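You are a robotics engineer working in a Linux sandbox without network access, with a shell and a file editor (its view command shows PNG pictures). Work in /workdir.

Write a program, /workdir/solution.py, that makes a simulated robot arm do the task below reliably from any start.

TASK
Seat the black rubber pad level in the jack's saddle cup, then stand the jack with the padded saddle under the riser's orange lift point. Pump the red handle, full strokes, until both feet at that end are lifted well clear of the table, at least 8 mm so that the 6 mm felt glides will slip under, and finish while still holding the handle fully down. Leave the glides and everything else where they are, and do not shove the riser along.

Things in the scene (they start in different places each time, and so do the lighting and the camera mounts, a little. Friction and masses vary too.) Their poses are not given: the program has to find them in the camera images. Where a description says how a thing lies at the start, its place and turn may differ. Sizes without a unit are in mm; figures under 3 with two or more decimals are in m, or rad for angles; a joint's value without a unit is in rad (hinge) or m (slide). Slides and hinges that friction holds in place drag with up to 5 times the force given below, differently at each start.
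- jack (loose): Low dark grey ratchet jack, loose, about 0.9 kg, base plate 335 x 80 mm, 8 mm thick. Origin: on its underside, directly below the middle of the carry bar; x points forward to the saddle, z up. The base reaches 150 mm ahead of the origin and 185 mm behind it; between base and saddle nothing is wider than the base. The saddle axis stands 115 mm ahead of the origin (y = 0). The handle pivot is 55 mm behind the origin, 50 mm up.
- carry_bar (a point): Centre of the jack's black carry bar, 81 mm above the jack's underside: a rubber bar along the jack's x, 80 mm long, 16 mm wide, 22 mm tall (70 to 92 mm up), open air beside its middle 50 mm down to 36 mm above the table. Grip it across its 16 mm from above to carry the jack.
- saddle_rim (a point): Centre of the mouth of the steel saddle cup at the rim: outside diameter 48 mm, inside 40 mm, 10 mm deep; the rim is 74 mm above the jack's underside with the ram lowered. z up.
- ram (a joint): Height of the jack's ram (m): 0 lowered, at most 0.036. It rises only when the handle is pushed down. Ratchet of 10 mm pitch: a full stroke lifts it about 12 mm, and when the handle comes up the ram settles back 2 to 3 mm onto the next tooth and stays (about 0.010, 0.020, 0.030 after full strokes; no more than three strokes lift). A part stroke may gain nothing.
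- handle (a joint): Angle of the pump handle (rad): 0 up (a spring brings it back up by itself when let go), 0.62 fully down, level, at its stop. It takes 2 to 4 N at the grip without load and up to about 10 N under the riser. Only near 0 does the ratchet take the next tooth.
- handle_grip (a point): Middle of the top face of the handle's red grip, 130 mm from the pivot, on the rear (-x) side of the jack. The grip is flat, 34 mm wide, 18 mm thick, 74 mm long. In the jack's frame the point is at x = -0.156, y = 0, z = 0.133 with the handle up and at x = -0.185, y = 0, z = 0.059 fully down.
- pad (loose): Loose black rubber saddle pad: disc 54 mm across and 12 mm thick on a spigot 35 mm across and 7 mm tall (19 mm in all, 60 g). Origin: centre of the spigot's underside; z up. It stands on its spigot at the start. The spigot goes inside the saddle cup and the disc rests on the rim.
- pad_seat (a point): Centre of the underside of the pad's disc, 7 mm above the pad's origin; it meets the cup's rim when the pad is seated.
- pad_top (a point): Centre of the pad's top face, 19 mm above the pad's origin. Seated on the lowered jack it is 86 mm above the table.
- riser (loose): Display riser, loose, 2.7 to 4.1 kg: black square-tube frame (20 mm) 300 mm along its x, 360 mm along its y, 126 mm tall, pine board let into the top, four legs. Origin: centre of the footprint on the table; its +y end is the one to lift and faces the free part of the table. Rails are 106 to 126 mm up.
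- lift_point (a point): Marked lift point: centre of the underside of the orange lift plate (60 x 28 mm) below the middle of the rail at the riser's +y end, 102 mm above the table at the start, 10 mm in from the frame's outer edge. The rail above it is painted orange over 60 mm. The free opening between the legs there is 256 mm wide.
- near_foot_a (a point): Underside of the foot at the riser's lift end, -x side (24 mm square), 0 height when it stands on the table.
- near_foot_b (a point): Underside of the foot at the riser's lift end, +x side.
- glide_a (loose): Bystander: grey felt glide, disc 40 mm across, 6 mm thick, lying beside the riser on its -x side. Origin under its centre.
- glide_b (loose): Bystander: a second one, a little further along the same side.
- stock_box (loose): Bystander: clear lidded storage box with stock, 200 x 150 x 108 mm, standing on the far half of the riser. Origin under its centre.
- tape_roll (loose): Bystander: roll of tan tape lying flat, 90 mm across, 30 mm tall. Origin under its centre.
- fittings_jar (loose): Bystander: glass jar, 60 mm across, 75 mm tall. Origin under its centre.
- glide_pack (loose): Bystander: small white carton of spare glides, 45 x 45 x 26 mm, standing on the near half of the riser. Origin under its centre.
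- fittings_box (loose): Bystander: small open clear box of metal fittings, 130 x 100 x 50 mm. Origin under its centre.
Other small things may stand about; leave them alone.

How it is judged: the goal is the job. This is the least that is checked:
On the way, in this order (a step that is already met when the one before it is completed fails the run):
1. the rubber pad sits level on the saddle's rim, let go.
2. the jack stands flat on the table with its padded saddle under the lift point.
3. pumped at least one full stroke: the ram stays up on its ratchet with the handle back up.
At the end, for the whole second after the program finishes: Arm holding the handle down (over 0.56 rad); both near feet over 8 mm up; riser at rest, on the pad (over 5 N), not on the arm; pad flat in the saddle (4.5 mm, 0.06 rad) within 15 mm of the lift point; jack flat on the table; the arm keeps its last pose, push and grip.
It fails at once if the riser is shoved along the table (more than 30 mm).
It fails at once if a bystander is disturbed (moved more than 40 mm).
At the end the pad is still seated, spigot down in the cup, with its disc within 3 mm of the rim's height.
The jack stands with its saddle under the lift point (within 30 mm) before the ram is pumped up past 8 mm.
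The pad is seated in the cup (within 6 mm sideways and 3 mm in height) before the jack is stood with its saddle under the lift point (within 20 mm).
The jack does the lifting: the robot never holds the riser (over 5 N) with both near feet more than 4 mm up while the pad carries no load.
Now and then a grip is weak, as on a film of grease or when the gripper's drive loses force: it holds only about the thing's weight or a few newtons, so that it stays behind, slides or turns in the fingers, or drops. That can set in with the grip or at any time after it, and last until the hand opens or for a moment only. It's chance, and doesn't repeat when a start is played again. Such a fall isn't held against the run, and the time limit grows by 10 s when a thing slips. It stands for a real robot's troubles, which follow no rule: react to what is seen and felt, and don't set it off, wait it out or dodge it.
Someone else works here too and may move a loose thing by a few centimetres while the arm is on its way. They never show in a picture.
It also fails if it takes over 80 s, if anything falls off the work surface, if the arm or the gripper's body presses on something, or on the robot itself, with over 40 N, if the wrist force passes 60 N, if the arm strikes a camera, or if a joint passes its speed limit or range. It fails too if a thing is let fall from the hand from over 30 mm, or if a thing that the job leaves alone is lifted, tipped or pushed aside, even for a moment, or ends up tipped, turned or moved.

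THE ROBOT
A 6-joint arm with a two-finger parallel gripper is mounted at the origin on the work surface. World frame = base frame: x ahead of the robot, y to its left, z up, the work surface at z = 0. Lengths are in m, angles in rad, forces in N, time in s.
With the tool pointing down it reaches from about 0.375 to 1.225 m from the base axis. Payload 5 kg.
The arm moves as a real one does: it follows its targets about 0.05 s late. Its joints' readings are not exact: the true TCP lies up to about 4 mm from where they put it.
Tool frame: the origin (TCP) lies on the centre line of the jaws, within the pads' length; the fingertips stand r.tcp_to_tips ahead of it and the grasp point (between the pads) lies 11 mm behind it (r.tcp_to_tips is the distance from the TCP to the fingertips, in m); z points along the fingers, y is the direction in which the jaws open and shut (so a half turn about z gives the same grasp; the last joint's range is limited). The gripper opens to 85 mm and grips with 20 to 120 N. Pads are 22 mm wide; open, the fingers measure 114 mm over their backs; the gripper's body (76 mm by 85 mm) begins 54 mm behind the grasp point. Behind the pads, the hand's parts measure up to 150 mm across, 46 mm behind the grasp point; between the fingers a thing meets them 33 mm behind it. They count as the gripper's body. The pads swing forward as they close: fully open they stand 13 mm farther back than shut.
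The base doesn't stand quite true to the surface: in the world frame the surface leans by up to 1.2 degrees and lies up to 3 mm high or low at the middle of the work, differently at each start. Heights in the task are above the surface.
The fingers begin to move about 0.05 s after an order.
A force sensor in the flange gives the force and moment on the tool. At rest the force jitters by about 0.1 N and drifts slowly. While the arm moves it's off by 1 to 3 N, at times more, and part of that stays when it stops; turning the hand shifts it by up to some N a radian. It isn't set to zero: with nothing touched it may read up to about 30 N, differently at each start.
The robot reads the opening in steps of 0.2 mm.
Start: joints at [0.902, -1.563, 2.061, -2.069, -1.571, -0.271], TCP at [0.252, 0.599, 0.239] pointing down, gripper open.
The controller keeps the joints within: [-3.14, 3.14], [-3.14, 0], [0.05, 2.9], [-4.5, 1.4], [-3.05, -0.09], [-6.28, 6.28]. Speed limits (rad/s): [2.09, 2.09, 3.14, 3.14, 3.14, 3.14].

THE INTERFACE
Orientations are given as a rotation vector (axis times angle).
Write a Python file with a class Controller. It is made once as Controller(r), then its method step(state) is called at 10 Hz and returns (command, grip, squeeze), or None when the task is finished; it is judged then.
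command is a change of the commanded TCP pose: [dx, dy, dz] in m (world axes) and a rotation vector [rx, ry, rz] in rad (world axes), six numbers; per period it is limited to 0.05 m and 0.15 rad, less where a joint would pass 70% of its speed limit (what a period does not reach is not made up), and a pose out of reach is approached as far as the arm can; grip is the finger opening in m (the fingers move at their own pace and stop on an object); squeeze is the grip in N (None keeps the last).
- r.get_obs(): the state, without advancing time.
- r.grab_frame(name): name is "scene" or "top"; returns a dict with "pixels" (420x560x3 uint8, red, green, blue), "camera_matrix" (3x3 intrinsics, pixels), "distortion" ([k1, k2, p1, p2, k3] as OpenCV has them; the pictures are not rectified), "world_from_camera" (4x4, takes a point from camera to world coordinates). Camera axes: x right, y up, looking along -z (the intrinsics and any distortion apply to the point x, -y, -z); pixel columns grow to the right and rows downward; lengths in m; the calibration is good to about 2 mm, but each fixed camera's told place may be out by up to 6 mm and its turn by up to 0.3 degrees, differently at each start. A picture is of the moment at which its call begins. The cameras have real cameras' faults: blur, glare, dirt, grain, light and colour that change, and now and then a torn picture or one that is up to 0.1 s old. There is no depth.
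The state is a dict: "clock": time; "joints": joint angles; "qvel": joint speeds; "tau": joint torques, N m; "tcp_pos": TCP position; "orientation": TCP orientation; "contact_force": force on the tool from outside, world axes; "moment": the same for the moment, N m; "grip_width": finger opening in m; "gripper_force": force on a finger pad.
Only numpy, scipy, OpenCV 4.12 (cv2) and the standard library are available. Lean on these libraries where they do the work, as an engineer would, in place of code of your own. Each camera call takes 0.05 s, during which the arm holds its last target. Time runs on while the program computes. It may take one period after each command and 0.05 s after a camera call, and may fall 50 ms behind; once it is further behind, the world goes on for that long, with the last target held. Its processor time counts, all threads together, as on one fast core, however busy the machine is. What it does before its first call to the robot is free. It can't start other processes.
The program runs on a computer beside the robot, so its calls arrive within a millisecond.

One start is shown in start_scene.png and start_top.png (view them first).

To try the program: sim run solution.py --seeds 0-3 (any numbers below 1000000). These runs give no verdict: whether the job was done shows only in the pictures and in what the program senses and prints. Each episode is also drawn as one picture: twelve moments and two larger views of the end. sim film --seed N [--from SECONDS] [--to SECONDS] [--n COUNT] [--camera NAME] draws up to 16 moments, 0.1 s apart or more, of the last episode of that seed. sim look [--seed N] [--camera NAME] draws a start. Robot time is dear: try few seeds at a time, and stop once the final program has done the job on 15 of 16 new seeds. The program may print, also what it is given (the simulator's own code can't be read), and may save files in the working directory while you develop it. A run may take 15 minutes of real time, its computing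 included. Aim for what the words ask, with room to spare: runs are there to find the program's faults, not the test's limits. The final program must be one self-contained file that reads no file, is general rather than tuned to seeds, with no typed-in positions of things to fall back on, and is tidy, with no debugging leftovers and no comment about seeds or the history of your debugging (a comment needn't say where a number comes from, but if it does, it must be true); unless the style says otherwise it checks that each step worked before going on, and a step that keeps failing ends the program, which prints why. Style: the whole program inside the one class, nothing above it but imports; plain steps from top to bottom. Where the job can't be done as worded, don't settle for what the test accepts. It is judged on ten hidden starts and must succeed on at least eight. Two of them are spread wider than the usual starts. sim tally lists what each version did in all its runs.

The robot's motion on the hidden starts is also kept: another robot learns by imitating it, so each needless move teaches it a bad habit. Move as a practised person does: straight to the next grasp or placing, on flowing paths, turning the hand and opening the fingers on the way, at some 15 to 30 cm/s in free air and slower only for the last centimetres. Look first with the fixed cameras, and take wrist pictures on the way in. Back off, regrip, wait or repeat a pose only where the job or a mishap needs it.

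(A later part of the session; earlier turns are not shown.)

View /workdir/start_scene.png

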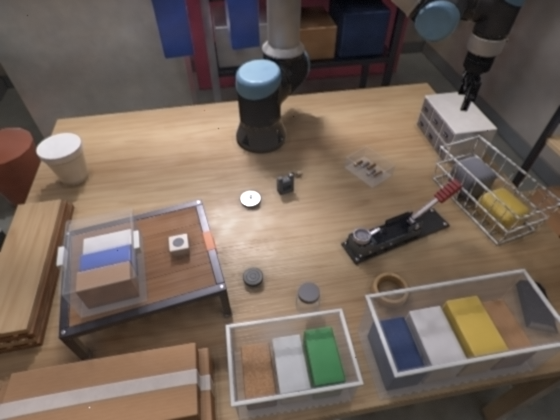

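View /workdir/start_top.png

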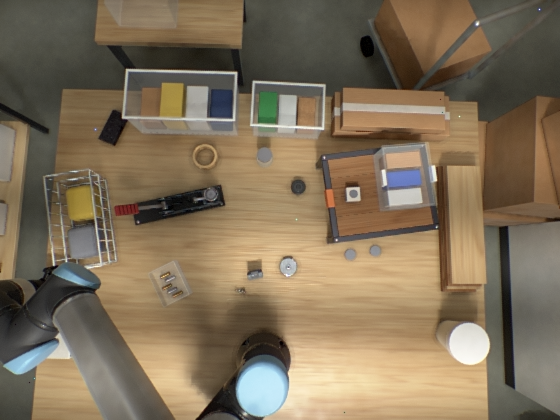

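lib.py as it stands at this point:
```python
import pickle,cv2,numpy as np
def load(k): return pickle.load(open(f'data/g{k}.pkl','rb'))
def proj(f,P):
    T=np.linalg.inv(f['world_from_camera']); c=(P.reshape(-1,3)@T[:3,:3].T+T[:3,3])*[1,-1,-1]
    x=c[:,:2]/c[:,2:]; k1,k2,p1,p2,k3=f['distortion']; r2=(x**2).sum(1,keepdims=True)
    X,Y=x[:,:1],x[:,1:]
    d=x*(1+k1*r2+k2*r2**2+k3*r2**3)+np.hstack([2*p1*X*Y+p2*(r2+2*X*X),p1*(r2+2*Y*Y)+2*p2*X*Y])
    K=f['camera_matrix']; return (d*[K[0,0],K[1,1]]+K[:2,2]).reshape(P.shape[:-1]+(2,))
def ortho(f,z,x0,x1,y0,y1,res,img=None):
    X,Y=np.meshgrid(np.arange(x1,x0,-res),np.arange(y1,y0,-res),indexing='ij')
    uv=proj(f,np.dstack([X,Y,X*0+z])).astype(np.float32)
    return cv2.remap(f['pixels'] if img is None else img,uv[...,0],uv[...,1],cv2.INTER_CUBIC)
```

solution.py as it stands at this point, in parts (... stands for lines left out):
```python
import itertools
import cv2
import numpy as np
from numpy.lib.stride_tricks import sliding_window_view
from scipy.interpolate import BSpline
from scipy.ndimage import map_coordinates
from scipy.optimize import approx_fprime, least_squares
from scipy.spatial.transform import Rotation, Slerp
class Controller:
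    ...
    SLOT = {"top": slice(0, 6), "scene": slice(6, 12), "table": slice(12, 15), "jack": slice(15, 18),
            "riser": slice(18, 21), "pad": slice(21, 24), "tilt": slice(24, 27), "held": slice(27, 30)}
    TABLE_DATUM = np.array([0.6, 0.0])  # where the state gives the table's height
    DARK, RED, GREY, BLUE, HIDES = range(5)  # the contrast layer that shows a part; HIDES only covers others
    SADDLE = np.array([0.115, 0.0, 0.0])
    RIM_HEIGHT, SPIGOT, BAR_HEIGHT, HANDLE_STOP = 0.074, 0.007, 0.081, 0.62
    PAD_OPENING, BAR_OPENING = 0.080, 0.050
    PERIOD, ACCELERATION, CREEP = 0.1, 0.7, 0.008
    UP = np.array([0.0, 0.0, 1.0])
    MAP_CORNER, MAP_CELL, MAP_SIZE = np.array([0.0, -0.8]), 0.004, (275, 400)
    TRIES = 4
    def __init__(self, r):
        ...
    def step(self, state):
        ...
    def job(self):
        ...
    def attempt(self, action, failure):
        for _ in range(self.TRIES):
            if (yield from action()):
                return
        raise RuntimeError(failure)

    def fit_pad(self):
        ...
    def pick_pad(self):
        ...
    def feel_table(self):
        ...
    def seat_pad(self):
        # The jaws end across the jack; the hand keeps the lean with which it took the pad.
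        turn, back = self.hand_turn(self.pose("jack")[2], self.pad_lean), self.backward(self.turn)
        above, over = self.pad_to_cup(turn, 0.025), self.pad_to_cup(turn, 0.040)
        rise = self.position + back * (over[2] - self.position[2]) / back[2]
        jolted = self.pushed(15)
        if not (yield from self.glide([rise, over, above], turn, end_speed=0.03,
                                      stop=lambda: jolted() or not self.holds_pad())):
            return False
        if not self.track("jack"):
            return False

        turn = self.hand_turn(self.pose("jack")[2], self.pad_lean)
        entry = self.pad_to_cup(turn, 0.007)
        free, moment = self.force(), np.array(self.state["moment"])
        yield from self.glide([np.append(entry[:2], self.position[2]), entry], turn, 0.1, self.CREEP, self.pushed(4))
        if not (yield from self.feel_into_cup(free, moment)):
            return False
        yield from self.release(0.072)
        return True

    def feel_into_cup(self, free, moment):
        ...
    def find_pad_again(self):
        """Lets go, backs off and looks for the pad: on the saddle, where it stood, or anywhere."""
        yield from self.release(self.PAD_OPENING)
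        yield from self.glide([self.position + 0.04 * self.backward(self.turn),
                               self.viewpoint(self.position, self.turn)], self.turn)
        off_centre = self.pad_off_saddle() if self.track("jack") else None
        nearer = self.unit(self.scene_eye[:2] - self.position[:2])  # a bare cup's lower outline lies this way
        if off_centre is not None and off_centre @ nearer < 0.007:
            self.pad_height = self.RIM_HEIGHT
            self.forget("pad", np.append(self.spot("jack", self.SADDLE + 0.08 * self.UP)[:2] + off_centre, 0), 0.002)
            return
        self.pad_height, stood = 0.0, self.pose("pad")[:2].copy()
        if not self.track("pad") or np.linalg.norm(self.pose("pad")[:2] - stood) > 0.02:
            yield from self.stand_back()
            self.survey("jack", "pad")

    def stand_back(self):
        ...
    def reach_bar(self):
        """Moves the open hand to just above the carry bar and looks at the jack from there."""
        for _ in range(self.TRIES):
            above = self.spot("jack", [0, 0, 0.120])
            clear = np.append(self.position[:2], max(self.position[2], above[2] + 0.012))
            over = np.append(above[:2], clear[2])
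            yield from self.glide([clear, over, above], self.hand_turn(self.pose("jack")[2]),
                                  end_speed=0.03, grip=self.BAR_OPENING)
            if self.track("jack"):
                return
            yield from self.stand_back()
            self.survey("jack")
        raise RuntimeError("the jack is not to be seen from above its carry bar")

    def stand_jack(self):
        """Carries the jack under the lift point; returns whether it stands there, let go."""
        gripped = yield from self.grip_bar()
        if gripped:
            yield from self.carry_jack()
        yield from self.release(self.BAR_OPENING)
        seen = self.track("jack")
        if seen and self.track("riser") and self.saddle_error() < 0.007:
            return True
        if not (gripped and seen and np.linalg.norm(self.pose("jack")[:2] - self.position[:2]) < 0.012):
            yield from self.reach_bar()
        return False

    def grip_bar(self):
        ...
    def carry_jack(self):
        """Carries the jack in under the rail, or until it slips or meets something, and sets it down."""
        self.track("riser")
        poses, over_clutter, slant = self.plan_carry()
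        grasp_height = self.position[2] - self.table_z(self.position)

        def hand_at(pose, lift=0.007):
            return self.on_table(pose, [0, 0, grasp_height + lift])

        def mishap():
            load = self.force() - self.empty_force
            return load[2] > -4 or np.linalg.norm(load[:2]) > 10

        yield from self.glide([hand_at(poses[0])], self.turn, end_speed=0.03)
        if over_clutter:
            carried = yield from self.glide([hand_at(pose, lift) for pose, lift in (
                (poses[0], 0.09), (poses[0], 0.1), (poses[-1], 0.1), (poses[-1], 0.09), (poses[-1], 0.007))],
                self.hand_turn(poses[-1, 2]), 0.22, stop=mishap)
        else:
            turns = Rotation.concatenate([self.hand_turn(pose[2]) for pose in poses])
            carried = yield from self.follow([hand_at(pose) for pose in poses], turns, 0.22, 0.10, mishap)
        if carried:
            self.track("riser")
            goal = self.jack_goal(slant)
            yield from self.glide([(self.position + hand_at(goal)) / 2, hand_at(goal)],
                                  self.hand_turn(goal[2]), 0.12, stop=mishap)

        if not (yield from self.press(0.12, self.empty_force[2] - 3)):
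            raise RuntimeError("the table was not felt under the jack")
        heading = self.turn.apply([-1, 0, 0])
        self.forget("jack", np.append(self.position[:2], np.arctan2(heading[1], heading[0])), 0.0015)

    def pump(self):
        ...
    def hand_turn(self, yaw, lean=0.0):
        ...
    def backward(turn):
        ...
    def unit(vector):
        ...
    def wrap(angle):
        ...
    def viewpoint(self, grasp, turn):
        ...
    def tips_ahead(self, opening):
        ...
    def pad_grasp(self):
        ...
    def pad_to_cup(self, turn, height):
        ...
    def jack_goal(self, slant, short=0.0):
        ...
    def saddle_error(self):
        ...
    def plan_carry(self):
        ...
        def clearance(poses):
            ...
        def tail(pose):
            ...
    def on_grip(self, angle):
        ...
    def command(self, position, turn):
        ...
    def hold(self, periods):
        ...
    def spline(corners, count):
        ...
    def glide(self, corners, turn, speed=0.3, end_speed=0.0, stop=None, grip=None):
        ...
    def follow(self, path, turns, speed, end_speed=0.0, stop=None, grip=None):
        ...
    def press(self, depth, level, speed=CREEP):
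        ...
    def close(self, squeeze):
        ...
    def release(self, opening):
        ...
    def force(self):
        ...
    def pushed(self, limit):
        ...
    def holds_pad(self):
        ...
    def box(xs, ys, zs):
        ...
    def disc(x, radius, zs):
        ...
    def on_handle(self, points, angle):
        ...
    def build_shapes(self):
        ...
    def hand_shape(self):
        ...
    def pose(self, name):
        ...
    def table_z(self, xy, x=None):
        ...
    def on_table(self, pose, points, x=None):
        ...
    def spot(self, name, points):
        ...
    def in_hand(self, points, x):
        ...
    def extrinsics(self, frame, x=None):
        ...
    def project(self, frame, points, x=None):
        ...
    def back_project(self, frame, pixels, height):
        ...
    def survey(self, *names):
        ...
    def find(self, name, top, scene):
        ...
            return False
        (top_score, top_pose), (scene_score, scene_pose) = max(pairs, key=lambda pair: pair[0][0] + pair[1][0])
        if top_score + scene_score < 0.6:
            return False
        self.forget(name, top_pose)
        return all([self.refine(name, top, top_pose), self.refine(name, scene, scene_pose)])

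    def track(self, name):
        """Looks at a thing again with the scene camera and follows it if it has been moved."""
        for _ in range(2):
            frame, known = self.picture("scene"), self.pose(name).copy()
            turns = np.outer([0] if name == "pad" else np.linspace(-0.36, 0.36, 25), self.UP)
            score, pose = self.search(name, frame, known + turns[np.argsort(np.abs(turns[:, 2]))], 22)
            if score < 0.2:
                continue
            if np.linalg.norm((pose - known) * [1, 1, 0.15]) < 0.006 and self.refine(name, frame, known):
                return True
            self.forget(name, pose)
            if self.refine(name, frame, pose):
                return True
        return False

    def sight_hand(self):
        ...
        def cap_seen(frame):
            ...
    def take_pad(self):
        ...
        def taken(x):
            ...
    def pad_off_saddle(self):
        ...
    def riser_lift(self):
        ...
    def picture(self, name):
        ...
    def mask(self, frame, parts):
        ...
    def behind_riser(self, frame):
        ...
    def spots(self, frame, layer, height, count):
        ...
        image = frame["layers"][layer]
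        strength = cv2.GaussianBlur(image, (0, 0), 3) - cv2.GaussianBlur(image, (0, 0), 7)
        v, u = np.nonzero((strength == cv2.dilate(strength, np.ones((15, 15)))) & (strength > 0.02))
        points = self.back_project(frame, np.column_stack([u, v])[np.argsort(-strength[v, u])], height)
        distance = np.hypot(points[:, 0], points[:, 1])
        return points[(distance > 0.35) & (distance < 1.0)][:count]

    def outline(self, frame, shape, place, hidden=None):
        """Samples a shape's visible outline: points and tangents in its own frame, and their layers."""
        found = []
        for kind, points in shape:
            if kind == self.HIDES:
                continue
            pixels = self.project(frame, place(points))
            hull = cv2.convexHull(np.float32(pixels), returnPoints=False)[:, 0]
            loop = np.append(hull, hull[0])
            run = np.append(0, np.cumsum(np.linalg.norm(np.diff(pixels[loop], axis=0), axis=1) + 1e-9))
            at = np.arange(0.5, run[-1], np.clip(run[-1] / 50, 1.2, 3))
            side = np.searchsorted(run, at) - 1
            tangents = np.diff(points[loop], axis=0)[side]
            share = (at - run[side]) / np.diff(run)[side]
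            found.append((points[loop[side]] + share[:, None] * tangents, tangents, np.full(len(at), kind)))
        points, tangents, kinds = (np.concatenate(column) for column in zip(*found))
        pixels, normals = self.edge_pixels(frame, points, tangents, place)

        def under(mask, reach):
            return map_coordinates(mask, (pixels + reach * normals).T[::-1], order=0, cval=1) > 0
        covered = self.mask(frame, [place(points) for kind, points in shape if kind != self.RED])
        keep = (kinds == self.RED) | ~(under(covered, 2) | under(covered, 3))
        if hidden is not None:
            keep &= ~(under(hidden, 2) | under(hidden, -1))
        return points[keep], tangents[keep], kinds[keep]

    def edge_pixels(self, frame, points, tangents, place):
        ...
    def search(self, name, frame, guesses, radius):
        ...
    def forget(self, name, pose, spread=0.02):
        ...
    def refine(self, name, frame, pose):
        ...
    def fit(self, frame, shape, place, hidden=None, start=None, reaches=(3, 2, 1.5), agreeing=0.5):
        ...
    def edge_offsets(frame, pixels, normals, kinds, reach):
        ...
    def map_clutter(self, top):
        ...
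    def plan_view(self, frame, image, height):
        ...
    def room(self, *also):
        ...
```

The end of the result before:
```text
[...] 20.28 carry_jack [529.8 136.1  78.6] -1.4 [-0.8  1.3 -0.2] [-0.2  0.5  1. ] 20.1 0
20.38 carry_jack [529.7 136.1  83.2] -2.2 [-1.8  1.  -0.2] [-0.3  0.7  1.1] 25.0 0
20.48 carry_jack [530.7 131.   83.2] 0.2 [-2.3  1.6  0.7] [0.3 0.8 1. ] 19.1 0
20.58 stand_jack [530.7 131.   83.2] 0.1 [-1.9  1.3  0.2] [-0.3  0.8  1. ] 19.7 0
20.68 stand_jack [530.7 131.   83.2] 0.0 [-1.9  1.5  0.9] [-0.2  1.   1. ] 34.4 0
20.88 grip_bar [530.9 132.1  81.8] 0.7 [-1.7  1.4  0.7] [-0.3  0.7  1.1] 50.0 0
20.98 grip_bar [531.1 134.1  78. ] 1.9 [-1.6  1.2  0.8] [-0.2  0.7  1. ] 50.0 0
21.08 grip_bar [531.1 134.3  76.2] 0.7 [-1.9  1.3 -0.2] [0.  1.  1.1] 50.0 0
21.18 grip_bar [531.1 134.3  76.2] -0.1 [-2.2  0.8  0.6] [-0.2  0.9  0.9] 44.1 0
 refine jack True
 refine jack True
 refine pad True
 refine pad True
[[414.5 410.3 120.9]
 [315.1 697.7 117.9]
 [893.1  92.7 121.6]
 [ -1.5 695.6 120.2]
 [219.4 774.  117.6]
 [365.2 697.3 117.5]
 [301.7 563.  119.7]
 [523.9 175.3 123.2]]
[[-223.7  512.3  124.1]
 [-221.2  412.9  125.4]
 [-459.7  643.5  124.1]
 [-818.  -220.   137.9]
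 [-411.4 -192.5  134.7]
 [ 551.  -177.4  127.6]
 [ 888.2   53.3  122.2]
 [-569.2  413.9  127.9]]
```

```bash
cd /workdir; cat > t7.py <<'E'
import glob
from lib import load
exec(open('sh.py').read().split('ims=[]')[0])
class C(Controller):
    def spots(s,frame,layer,height,count):
        image=s.feat(frame) if layer==1 else frame['layers'][layer]; a,b,d=s.P if layer==1 else (3,7,15)
        st=cv2.GaussianBlur(image,(0,0),a)-cv2.GaussianBlur(image,(0,0),b)
        v,u=np.nonzero((st==cv2.dilate(st,np.ones((d,d))))&(st>.02))
        p=s.back_project(frame,np.column_stack([u,v])[np.argsort(-st[v,u])],height); di=np.hypot(p[:,0],p[:,1])
        return p[(di>.35)&(di<1)&(p[:,0]>.1)][:count*s.mul]
sets=[(k,load(k)[1],load(k)[0]['top'][0],load(k)[0]['scene'][0]) for k in range(16)]
for fn in glob.glob('data/r_*'):
    calls=pickle.load(open(fn,'rb'))[1]; sets.append((fn[7:11],calls[0][1],calls[0][2],calls[1][2]))
red=lambda f:f['layers'][1]
V=[(red,(3,7,15)),(red,(2,4,11)),(red,(2.5,6,9)),(lambda f:f['layers'][1]-.3*f['layers'][2],(2,5,11)),(lambda f:f['layers'][1]-.3*f['layers'][2],(3,7,11))]
for k,o,ft,fs in sets:
    r=R(); r.o=o; c=C(r); fr=[]; c.feat,c.P=V[1]; c.mul=3
    for n,f in(('top',ft),('scene',fs)): r.f=f; fr.append(c.picture(n))
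    ok=[c.find(n,*fr) for n in('riser','jack','pad')]; out=[]
    for c.feat,c.P in V:
        row=''
        for n,m in(('riser',[0,0,.126]),('jack',[-.16,0,.126])):
            for f in fr:
                d=np.linalg.norm(c.spots(f,1,.126,8)-c.spot(n,m),axis=1); row+='%3s'%(np.argmax(d<.014) if d.min()<.014 else '-')
        out.append(row)
    print('%5s'%k,*map(int,ok),' |'.join(out))
E
OMP_NUM_THREADS=1 python3 t7.py
```

```text
    0 1 1 1   1  1  -  - |  -  -  -  - |  2  1  -  - |  -  1  -  - |  0  0  -  -
    1 1 1 1   2  0  -  - |  -  -  -  - |  2  0  -  - |  -  0  -  - |  2  0  -  -
    2 1 1 1   1  2  -  - |  -  3  -  - |  1  2  -  - |  -  1  -  - |  1  0  -  -
    3 1 1 1   1  5  -  - |  -  -  -  - |  1  7  -  - |  -  6  -  - |  1  5  -  -
    4 1 1 1   1  2  -  - |  -  -  -  - |  0  1  -  - |  2  2  -  - |  1  1  -  -
    5 1 1 1   0  0  -  - |  -  -  -  - |  0  0  -  - |  -  -  -  - |  0  0  -  -
    6 1 1 1   2  1  -  - |  -  5  -  - |  2  3  -  - |  -  3  -  - |  2  4  -  -
    7 1 1 1   1  3  -  - |  -  -  -  - |  3  3  -  - |  -  1  -  - |  2  1  -  -
    8 1 1 1   1  6  -  - |  -  -  -  - |  1  6  -  - |  -  -  -  - |  0  1  -  -
    9 1 1 1   -  0  -  - |  -  -  -  - |  -  0  -  - |  -  0  -  - |  -  0  -  -
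   10 1 1 1  18  0  -  - |  -  -  -  - |  -  -  -  - |  -  -  -  - | 16  0  -  -
   11 1 1 1   2  0  -  - |  -  -  -  - |  2  1  -  - |  -  -  -  - |  3  0  -  -
   12 1 1 1   0  0  -  - |  -  -  -  - |  0  0  -  - |  -  -  -  - |  0  0  -  -
   13 1 1 1   1  1  -  - |  -  -  -  - |  1  1  -  - |  -  0  -  - |  0  0  -  -
   14 1 1 1   1  1  -  - |  -  -  -  - |  1  2  -  - |  -  0  -  - |  1  0  -  -
   15 1 1 1   1  2  -  - |  -  -  -  - |  1  2  -  - |  -  -  -  - |  1  0  -  -
 db3f 1 1 1   -  0  -  - |  -  -  -  - |  -  0  -  - |  -  0  -  - |  -  0  -  -
 23c6 1 1 1   1  2  -  - |  -  -  -  - |  1  2  -  - |  -  -  -  - |  0  0  -  -
 64bc 1 1 1   0  0  -  - |  -  -  -  - |  0  0  -  - |  -  -  -  - |  0  0  -  -
 3e93 1 1 1   1  0  -  - |  -  -  -  - |  1  0  -  - |  -  -  -  - |  0  0  -  -
 3ff2 1 1 1   2  2  -  - |  -  5  -  - |  2  3  -  - |  -  3  -  - |  2  3  -  -
 68aa 1 1 1  18  0  -  - |  -  -  -  - |  -  -  -  - |  -  -  -  - | 16  0  -  -
 e71b 1 1 1   1  4  -  - |  -  -  -  - |  1  7  -  - |  -  6  -  - |  1  4  -  -
 3f36 1 1 1   1  1  -  - |  -  1  -  - |  1  1  -  - |  1  0  -  - |  1  0  -  -
 968c 1 1 1   1  1  -  - |  -  3  -  - |  2  1  -  - |  -  1  -  - |  0  0  -  -
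 beaf 1 1 1   2  0  -  - |  -  -  -  - |  2  1  -  - |  -  -  -  - |  3  0  -  -
 e550 1 1 1   1  3  -  - |  -  -  -  - |  3  3  -  - |  -  1  -  - |  2  1  -  -
 f477 1 1 1   1  2  -  - |  -  3  -  - |  1  2  -  - |  -  0  -  - |  1  0  -  -
 7e9c 1 1 1   1  2  -  - |  -  3  -  - |  1  2  -  - |  -  1  -  - |  1  0  -  -
```

```bash
cd /workdir; python3 - <<'E'
s=open('solution.py').read()
def rep(a,b):
    global s
    assert a in s,a
    s=s.replace(a,b)
def between(a,b,t):
    global s
    i=s.index(a); j=s.index(b,i); s=s[:i]+t+s[j:]
rep("TRIES = 4","TRIES = 6")
between("        for _ in range(self.TRIES):\n            top, scene","    def track(",'''        for thoroughness in (1, 2, 3, 4):
            top, scene = self.picture("top"), self.picture("scene")
            missing = [name for name in names if not self.find(name, (top, scene), thoroughness)]
            if not missing:
                self.scene_eye = scene["world_from_camera"][:3, 3]
                self.map_clutter(top)
                return
        raise RuntimeError(f"the {missing[0]} is not to be seen")

    def find(self, name, frames, thoroughness):
        """Tries a thing's outline on dark spots (the pad) or all around red ones (the handle, the lift mark)."""
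        if name == "pad":
            rough = [self.search(name, frame, [np.append(spot, 0)], 4) for frame in frames
                     for spot in self.spots(frame, frame["layers"][self.DARK], 0.013)[:25 * thoroughness]]
        else:
            mark = next(points for kind, points in self.shapes[name] if kind == self.RED).mean(axis=0)
            yaws = np.linspace(-np.pi, np.pi, 72, endpoint=False)
            offsets = Rotation.from_euler("z", yaws).apply(mark)[:, :2]
            rough = [self.search(name, frame, np.column_stack([spot - offsets, yaws]), 5) for frame in frames
                     for spot in self.spots(frame, frame["layers"][self.RED] - 0.3 * frame["layers"][self.GREY],
                                            mark[2])[:5 * thoroughness]]
        turns = np.outer([0] if name == "pad" else [0, -0.02, 0.02, -0.04, 0.04], self.UP)
        best, best_score = None, 0.6
        for _, rough_pose in sorted(rough, key=lambda result: -result[0])[:8]:
            scores, poses = zip(*(self.search(name, frame, rough_pose + turns, 5) for frame in frames))
            score = sum(scores)
            if name == "pad":  # glare may grey the black rubber in one picture, but hardly in both
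                score += 0.5 * (0.5 - min(self.shade(frame, pose) for frame, pose in zip(frames, poses)))
            if score > best_score:
                best, best_score = poses, score
        if best is None:
            return False
        self.forget(name, best[0])
        return any([self.refine(name, frame, pose) for frame, pose in zip(frames, best)])

    def shade(self, frame, pose):
        """How bright the top of a pad at that pose is, as a share of its surroundings."""
        pixel = tuple(self.project(frame, self.on_table(pose, [0.019 * self.UP]))[0])
        inside, around = (np.median(cv2.getRectSubPix(frame["pixels"], (size, size), pixel)[..., 1]) for size in (9, 41))
        return inside / (around + 1)

''')
between("    def spots(","    def outline",'''    def spots(self, frame, image, height):
        """The bright spots of an image, strongest first, as places (x, y) within the arm's reach."""
        strength = cv2.GaussianBlur(image, (0, 0), 3) - cv2.GaussianBlur(image, (0, 0), 7)
        v, u = np.nonzero((strength == cv2.dilate(strength, np.ones((11, 11)))) & (strength > 0.02))
        places = self.back_project(frame, np.column_stack([u, v])[np.argsort(-strength[v, u])], height)[:, :2]
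        distance = np.linalg.norm(places, axis=1)
        return places[(places[:, 0] > 0.1) & (distance > 0.35) & (distance < 1.0)]

''')
rep("def track(self, name):","def track(self, name, least_score=0.2):")
rep("if score < 0.2:","if score < least_score:")
rep("""        if not self.track("jack"):
            return False

        turn""","""        self.track("jack")

        turn""")
rep('''        yield from self.release(self.PAD_OPENING)
        yield from self.glide([self.position + 0.04''','''        if self.holds_pad():
            yield from self.press(0.15, self.force()[2] + 3, 0.012)
        yield from self.release(self.PAD_OPENING)
        left_at = np.append(self.position[:2], 0)
        yield from self.glide([self.position + 0.04''')
between("        self.pad_height, stood","            yield from self.stand_back",'''        self.pad_height = 0.0
        self.forget("pad", left_at)
        if not self.track("pad", 0.4):
''')
rep('"""Lets go, backs off and looks for the pad: on the saddle, where it stood, or anywhere."""','"""Lets go, backs off and looks for the pad: on the saddle, below the hand, or anywhere."""')
rep("""        seen = self.track("jack")
        if seen and self.track("riser") and self.saddle_error""","""        self.track("riser")
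        seen = self.track("jack")
        if seen and self.saddle_error""")
open('solution.py','w').write(s)
s=open('wrap.txt').read()
rep("def track(s,n):","def track(s,n,*b):"); rep("Base.track(s,n)","Base.track(s,n,*b)")
open('wrap.txt','w').write(s)
E
cat > t8.py <<'E'
import glob,time
from lib import load
exec(open('sh.py').read().split('ims=[]')[0])
class C(Controller):
    def search(s,n,f,g,rad):
        o=Controller.search(s,n,f,g,rad)
        if n=='pad' and rad==5: s.L.append((round(o[0],2),round(float(s.shade(f,o[1])),2),o[1]))
        return o
    def refine(s,*a):
        ok=Controller.refine(s,*a); s.O.append(int(ok)); return ok
sets=[(k,load(k)[1],load(k)[0]['top'][0],load(k)[0]['scene'][0]) for k in range(16)]
for fn in sorted(glob.glob('data/r_*')):
    calls=pickle.load(open(fn,'rb'))[1]; sets.append((fn[7:11],calls[0][1],calls[0][2],calls[1][2]))
for k,o,ft,fs in sets:
    r=R(); r.o=o; c=C(r); fr=[]; c.L=[]; c.O=[]; t=time.process_time()
    for n,f in(('top',ft),('scene',fs)): r.f=f; fr.append(c.picture(n))
    ok=[c.find(n,fr,1) for n in('riser','jack','pad')]
    P=sorted([(round(a[0]+b[0]+.5*(.5-min(a[1],b[1])),2),a[:2],b[:2],np.linalg.norm((a[2]-c.pose('pad'))[:2])<.015) for a,b in zip(c.L[::2],c.L[1::2])],reverse=True)
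    print('%5s'%k,c.O,'%.2f'%(time.process_time()-t),P[0][:3],[p[:3] for p in P if not p[3]][:1])
E
OMP_NUM_THREADS=1 python3 t8.py
```

```text
    0 [1, 1, 1, 1, 1, 1] 0.54 (1.08, (0.57, 0.53), (0.52, 0.51)) [(0.73, (0.52, 0.54), (0.23, 0.7))]
    1 [1, 1, 1, 1, 1, 1] 0.52 (1.16, (0.61, 0.44), (0.52, 0.6)) [(0.51, (0.26, 0.99), (0.4, 0.81))]
    2 [1, 1, 1, 1] 0.48 (0.08, (0.11, 0.92), (0.0, 0.57)) [(0.08, (0.11, 0.92), (0.0, 0.57))]
    3 [1, 1, 1, 1, 1, 1] 0.52 (1.02, (0.57, 0.41), (0.41, 0.65)) [(0.68, (0.48, 0.58), (0.21, 0.52))]
    4 [1, 1, 1, 1, 1, 1] 0.47 (1.25, (0.61, 0.34), (0.56, 0.42)) [(0.9, (0.56, 0.36), (0.27, 0.61))]
    5 [1, 1, 1, 1, 1, 1] 0.48 (1.19, (0.62, 0.41), (0.53, 0.43)) [(0.81, (0.51, 0.41), (0.25, 0.53))]
    6 [1, 1, 1, 1, 1, 1] 0.50 (1.12, (0.62, 0.35), (0.43, 0.7)) [(0.65, (0.36, 0.37), (0.22, 0.58))]
    7 [1, 1, 1, 1, 1, 1] 0.53 (1.19, (0.58, 0.43), (0.58, 0.44)) [(0.46, (0.0, 0.5), (0.46, 0.77))]
    8 [1, 1, 1, 1, 1, 1] 0.51 (1.16, (0.58, 0.38), (0.52, 0.45)) [(0.67, (0.41, 0.3), (0.16, 0.58))]
    9 [1, 1, 1, 1] 0.49 (1.04, (0.57, 0.56), (0.49, 0.53)) [(0.72, (0.32, 0.37), (0.33, 0.5))]
   10 [1, 1, 1, 1, 1, 1] 0.53 (0.89, (0.54, 0.6), (0.4, 0.83)) [(0.64, (0.37, 0.56), (0.24, 0.45))]
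   11 [1, 1, 1, 1, 1, 1] 0.50 (1.11, (0.61, 0.45), (0.48, 0.65)) [(0.53, (0.16, 0.94), (0.42, 0.6))]
   12 [1, 1, 1, 1, 1, 1] 0.54 (0.99, (0.54, 0.61), (0.5, 0.62)) [(0.58, (0.41, 0.58), (0.2, 0.56))]
   13 [1, 1, 1, 1, 1, 1] 0.52 (1.23, (0.63, 0.41), (0.55, 0.4)) [(0.84, (0.53, 0.48), (0.3, 0.72))]
   14 [1, 1, 1, 1, 1, 1] 0.52 (0.91, (0.45, 0.53), (0.47, 0.51)) [(0.75, (0.41, 0.57), (0.37, 0.87))]
   15 [1, 1, 1, 1, 1, 1] 0.50 (1.12, (0.56, 0.51), (0.56, 0.53)) [(0.73, (0.44, 0.39), (0.23, 0.45))]
 23c6 [1, 1, 1, 1, 1, 1] 0.51 (0.93, (0.5, 0.47), (0.42, 0.51)) [(0.46, (0.18, 1.0), (0.43, 0.8))]
 3e93 [1, 1, 1, 1, 1, 1] 0.52 (1.13, (0.61, 0.48), (0.51, 0.68)) [(0.63, (0.38, 0.6), (0.3, 0.99))]
 3f36 [1, 1, 1, 1, 1, 1] 0.52 (1.12, (0.62, 0.35), (0.43, 0.73)) [(0.67, (0.15, 0.66), (0.4, 0.27))]
 3ff2 [1, 1, 1, 1, 1, 1] 0.50 (1.11, (0.62, 0.35), (0.42, 0.7)) [(0.66, (0.36, 0.37), (0.23, 0.59))]
 64bc [1, 1, 1, 1, 1, 1] 0.48 (1.2, (0.63, 0.42), (0.53, 0.43)) [(0.82, (0.51, 0.41), (0.26, 0.58))]
 68aa [1, 1, 1, 1, 1, 1] 0.47 (0.89, (0.54, 0.6), (0.4, 0.83)) [(0.64, (0.37, 0.56), (0.23, 0.43))]
 7e9c [1, 1, 1, 1] 0.47 (0.04, (0.11, 0.92), (0.0, 0.64)) [(0.04, (0.11, 0.92), (0.0, 0.64))]
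 968c [1, 1, 1, 1, 1, 1] 0.52 (1.08, (0.56, 0.53), (0.52, 0.51)) [(0.73, (0.52, 0.54), (0.23, 0.75))]
 beaf [1, 1, 1, 1, 1, 1] 0.54 (1.11, (0.61, 0.45), (0.48, 0.65)) [(0.52, (0.15, 0.94), (0.42, 0.59))]
 db3f [1, 1, 1, 1] 0.49 (1.04, (0.57, 0.56), (0.49, 0.53)) [(0.71, (0.31, 0.37), (0.33, 0.51))]
 e550 [1, 1, 1, 1, 1, 1] 0.51 (1.19, (0.58, 0.43), (0.58, 0.45)) [(0.46, (0.0, 0.5), (0.46, 0.78))]
 e71b [1, 1, 1, 1, 1, 1] 0.55 (1.02, (0.57, 0.41), (0.41, 0.67)) [(0.66, (0.48, 0.58), (0.21, 0.55))]
 f477 [1, 1, 1, 1, 1, 1] 0.55 (0.93, (0.46, 0.53), (0.49, 0.59)) [(0.75, (0.41, 0.54), (0.26, 0.33))]
```

```bash
cd /workdir; cat > t9.py <<'E'
exec(open('t8.py').read().split('class C')[0])
class C(Controller):
    def search(s,n,f,g,rad):
        o=Controller.search(s,n,f,g,rad)
        if len(g)!=1 or o[0]>.3: print(' ',n,f['name'],len(g),rad,round(o[0],2),o[1]*1000)
        return o
for k in (2,9):
    r=R(); r.o=load(k)[1]; c=C(r); fr=[]
    for n in('top','scene'): r.f=load(k)[0][n][0]; fr.append(c.picture(n))
    print([c.find(n,fr,1) for n in(('riser','jack','pad'))],c.x[15:24]*1000)
E
python3 t9.py | awk '$3==72 || $1=="pad" || $5>0.3'
```

```text
  riser top 72 5 0.12 [ 331.   688.  1221.7]
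  riser top 72 5 0.6 [ 516.  -215.5  174.5]
  riser top 72 5 0.17 [  919.9   102.7 -3141.6]
  riser top 72 5 0.11 [ 297.4  825.8 2879.8]
  riser top 72 5 0.11 [  514.2   484.6 -1309. ]
  riser scene 72 5 0.3 [ 522.8 -213.3  174.5]
  riser scene 72 5 0.13 [ 502.1  509.3 1919.9]
  riser scene 72 5 0.13 [  328.6   911.5 -1221.7]
  riser scene 72 5 0.08 [  675.4  -505.6 -2530.7]
  riser scene 72 5 0.11 [ 524.6  458.  1832.6]
  riser top 5 5 0.6 [ 516.  -218.9  174.5]
  riser scene 5 5 0.42 [ 522.7 -213.1  154.5]
  riser top 5 5 0.61 [ 519.5 -216.7  154.5]
  riser scene 5 5 0.41 [ 522.8 -213.3  154.5]
  jack top 72 5 0.19 [  192.    636.2 -2705.3]
  jack top 72 5 0.18 [ 677.5 -228.   -87.3]
  jack top 72 5 0.2 [  896.5   -60.1 -1570.8]
  jack top 72 5 0.15 [453.8 877.7  87.3]
  jack top 72 5 0.38 [  536.1   328.2 -1396.3]
  jack scene 72 5 0.16 [  363.6  -257.7 -2879.8]
  jack scene 72 5 0.39 [  536.4   332.  -1396.3]
  jack scene 72 5 0.13 [  347.1   743.6 -1570.8]
  jack scene 72 5 0.11 [  557.7  -623.2 -2443.5]
  jack scene 72 5 0.38 [  534.9   319.4 -1396.3]
  jack top 5 5 0.55 [  536.6   321.2 -1396.3]
  jack scene 5 5 0.51 [  534.8   323.4 -1396.3]
  jack top 5 5 0.55 [  534.9   323.  -1396.3]
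  jack scene 5 5 0.51 [  535.5   322.3 -1396.3]
  jack top 5 5 0.55 [  536.3   321.  -1396.3]
  jack scene 5 5 0.51 [  535.    322.5 -1396.3]
  pad top 1 4 0.38 [449.9 881.9   0. ]
  pad top 1 4 0.56 [545.8 -68.7   0. ]
  pad top 1 4 0.35 [401.8 719.1   0. ]
  pad top 1 4 0.62 [ 685.4 -320.5    0. ]
  pad top 1 4 0.54 [ 656.4 -206.4    0. ]
  pad top 1 4 0.62 [ 694.2 -372.3    0. ]
  pad top 1 4 0.61 [ 676.7 -268.9    0. ]
  pad top 1 4 0.32 [ 500.5 -824.9    0. ]
  pad top 1 4 0.6 [ 725.4 -565.7    0. ]
  pad top 1 4 0.42 [ 385.7 -253.     0. ]
  pad scene 1 4 0.34 [ 361.3 -836.6    0. ]
  pad scene 1 4 0.36 [338.6 858.3   0. ]
  pad scene 1 4 0.38 [261.7 947.8   0. ]
  pad scene 1 4 0.63 [ 631.6 -529.6    0. ]
  pad scene 1 4 0.56 [286.6 814.4   0. ]
  pad scene 1 4 0.5 [ 484.7 -230.3    0. ]
  pad scene 1 4 0.54 [ 359.8 -252.7    0. ]
  pad scene 1 4 0.53 [ 279.2 -264.7    0. ]
  pad scene 1 4 0.59 [ 606.4 -379.6    0. ]
  pad scene 1 4 0.32 [482.3 789.3   0. ]
  pad scene 1 4 0.56 [ 596.6 -317.     0. ]
  pad scene 1 4 0.56 [ 310.6 -420.3    0. ]
  pad scene 1 4 0.37 [207.2 850.8   0. ]
  pad scene 1 4 0.51 [546.4 -75.1   0. ]
  pad scene 1 4 0.32 [105.5 707.9   0. ]
  pad scene 1 4 0.31 [ 183.9 -822.7    0. ]
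[True, True, False] [  537.    321.3 -1390.1   518.5  -216.2   167.7     0.      0.      0. ]
  riser top 72 5 0.13 [  568.9   399.  -1309. ]
  riser top 72 5 0.12 [908.3  78.8 349.1]
  riser top 72 5 0.12 [ 562.7  422.5 1309. ]
  riser top 72 5 0.11 [ 272.1  822.5 2967.1]
  riser top 72 5 0.14 [ 499.8  841.8 2705.3]
  riser scene 72 5 0.2 [ 548.7 -157.  3054.3]
  riser scene 72 5 0.1 [  354.9   914.2 -1658.1]
  riser scene 72 5 0.11 [  616.7  -485.3 -2879.8]
  riser scene 72 5 0.08 [  870.5    66.8 -2967.1]
  riser scene 72 5 0.1 [  999.     45.9 -1309. ]
  jack top 72 5 0.47 [  597.1   245.1 -1396.3]
  jack top 72 5 0.22 [1054.6   89.9    0. ]
  jack top 72 5 0.43 [  597.5   253.4 -1396.3]
  jack top 72 5 0.21 [435.9 870.8  87.3]
  jack top 72 5 0.28 [  339.2   838.8 -3141.6]
  jack scene 72 5 0.2 [  396.1  -169.  -3054.3]
  jack scene 72 5 0.14 [ 240.1  947.9 2967.1]
  jack scene 72 5 0.11 [ 649.1 -334.  1396.3]
  jack scene 72 5 0.16 [  886.    -82.3 -1570.8]
  jack scene 72 5 0.12 [  826.1    50.  -3141.6]
  jack top 5 5 0.61 [  597.1   248.6 -1396.3]
  jack scene 5 5 0.39 [  591.    250.4 -1376.3]
  jack top 5 5 0.6 [  597.3   246.3 -1396.3]
  jack scene 5 5 0.39 [  589.9   250.8 -1396.3]
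  pad top 1 4 0.32 [281.  868.3   0. ]
  pad top 1 4 0.56 [518.9 -22.6   0. ]
  pad top 1 4 0.32 [396.5 869.9   0. ]
  pad top 1 4 0.37 [374.6 865.2   0. ]
  pad top 1 4 0.34 [455.  868.9   0. ]
  pad top 1 4 0.32 [603.9 107.1   0. ]
  pad top 1 4 0.31 [ 704.5 -194.7    0. ]
  pad top 1 4 0.32 [790.2 587.1   0. ]
  pad top 1 4 0.32 [614.  195.3   0. ]
  pad top 1 4 0.34 [898.7 212.2   0. ]
  pad top 1 4 0.32 [ 387.9 -512.     0. ]
  pad scene 1 4 0.54 [405.5 719.3   0. ]
  pad scene 1 4 0.34 [404.7 824.7   0. ]
  pad scene 1 4 0.32 [550.8 292.    0. ]
  pad scene 1 4 0.35 [605.6 115.1   0. ]
  pad scene 1 4 0.33 [779.8 584.4   0. ]
  pad top 1 5 0.57 [518.9 -22.6   0. ]
  pad scene 1 5 0.49 [522.3 -23.2   0. ]
  pad scene 1 5 0.54 [405.5 719.3   0. ]
  pad top 1 5 0.36 [374.6 865.2   0. ]
  pad top 1 5 0.31 [605.4 107.7   0. ]
  pad scene 1 5 0.34 [605.6 115.1   0. ]
  pad top 1 5 0.34 [898.7 212.2   0. ]
  pad top 1 5 0.35 [455.  868.9   0. ]
  pad scene 1 5 0.37 [409.1 821.9   0. ]
  pad top 1 5 0.32 [791.5 584.7   0. ]
  pad scene 1 5 0.33 [779.8 584.4   0. ]
[False, True, True] [  593.9   247.9 -1393.4     0.      0.      0.    519.4   -23.5    21.1]
```

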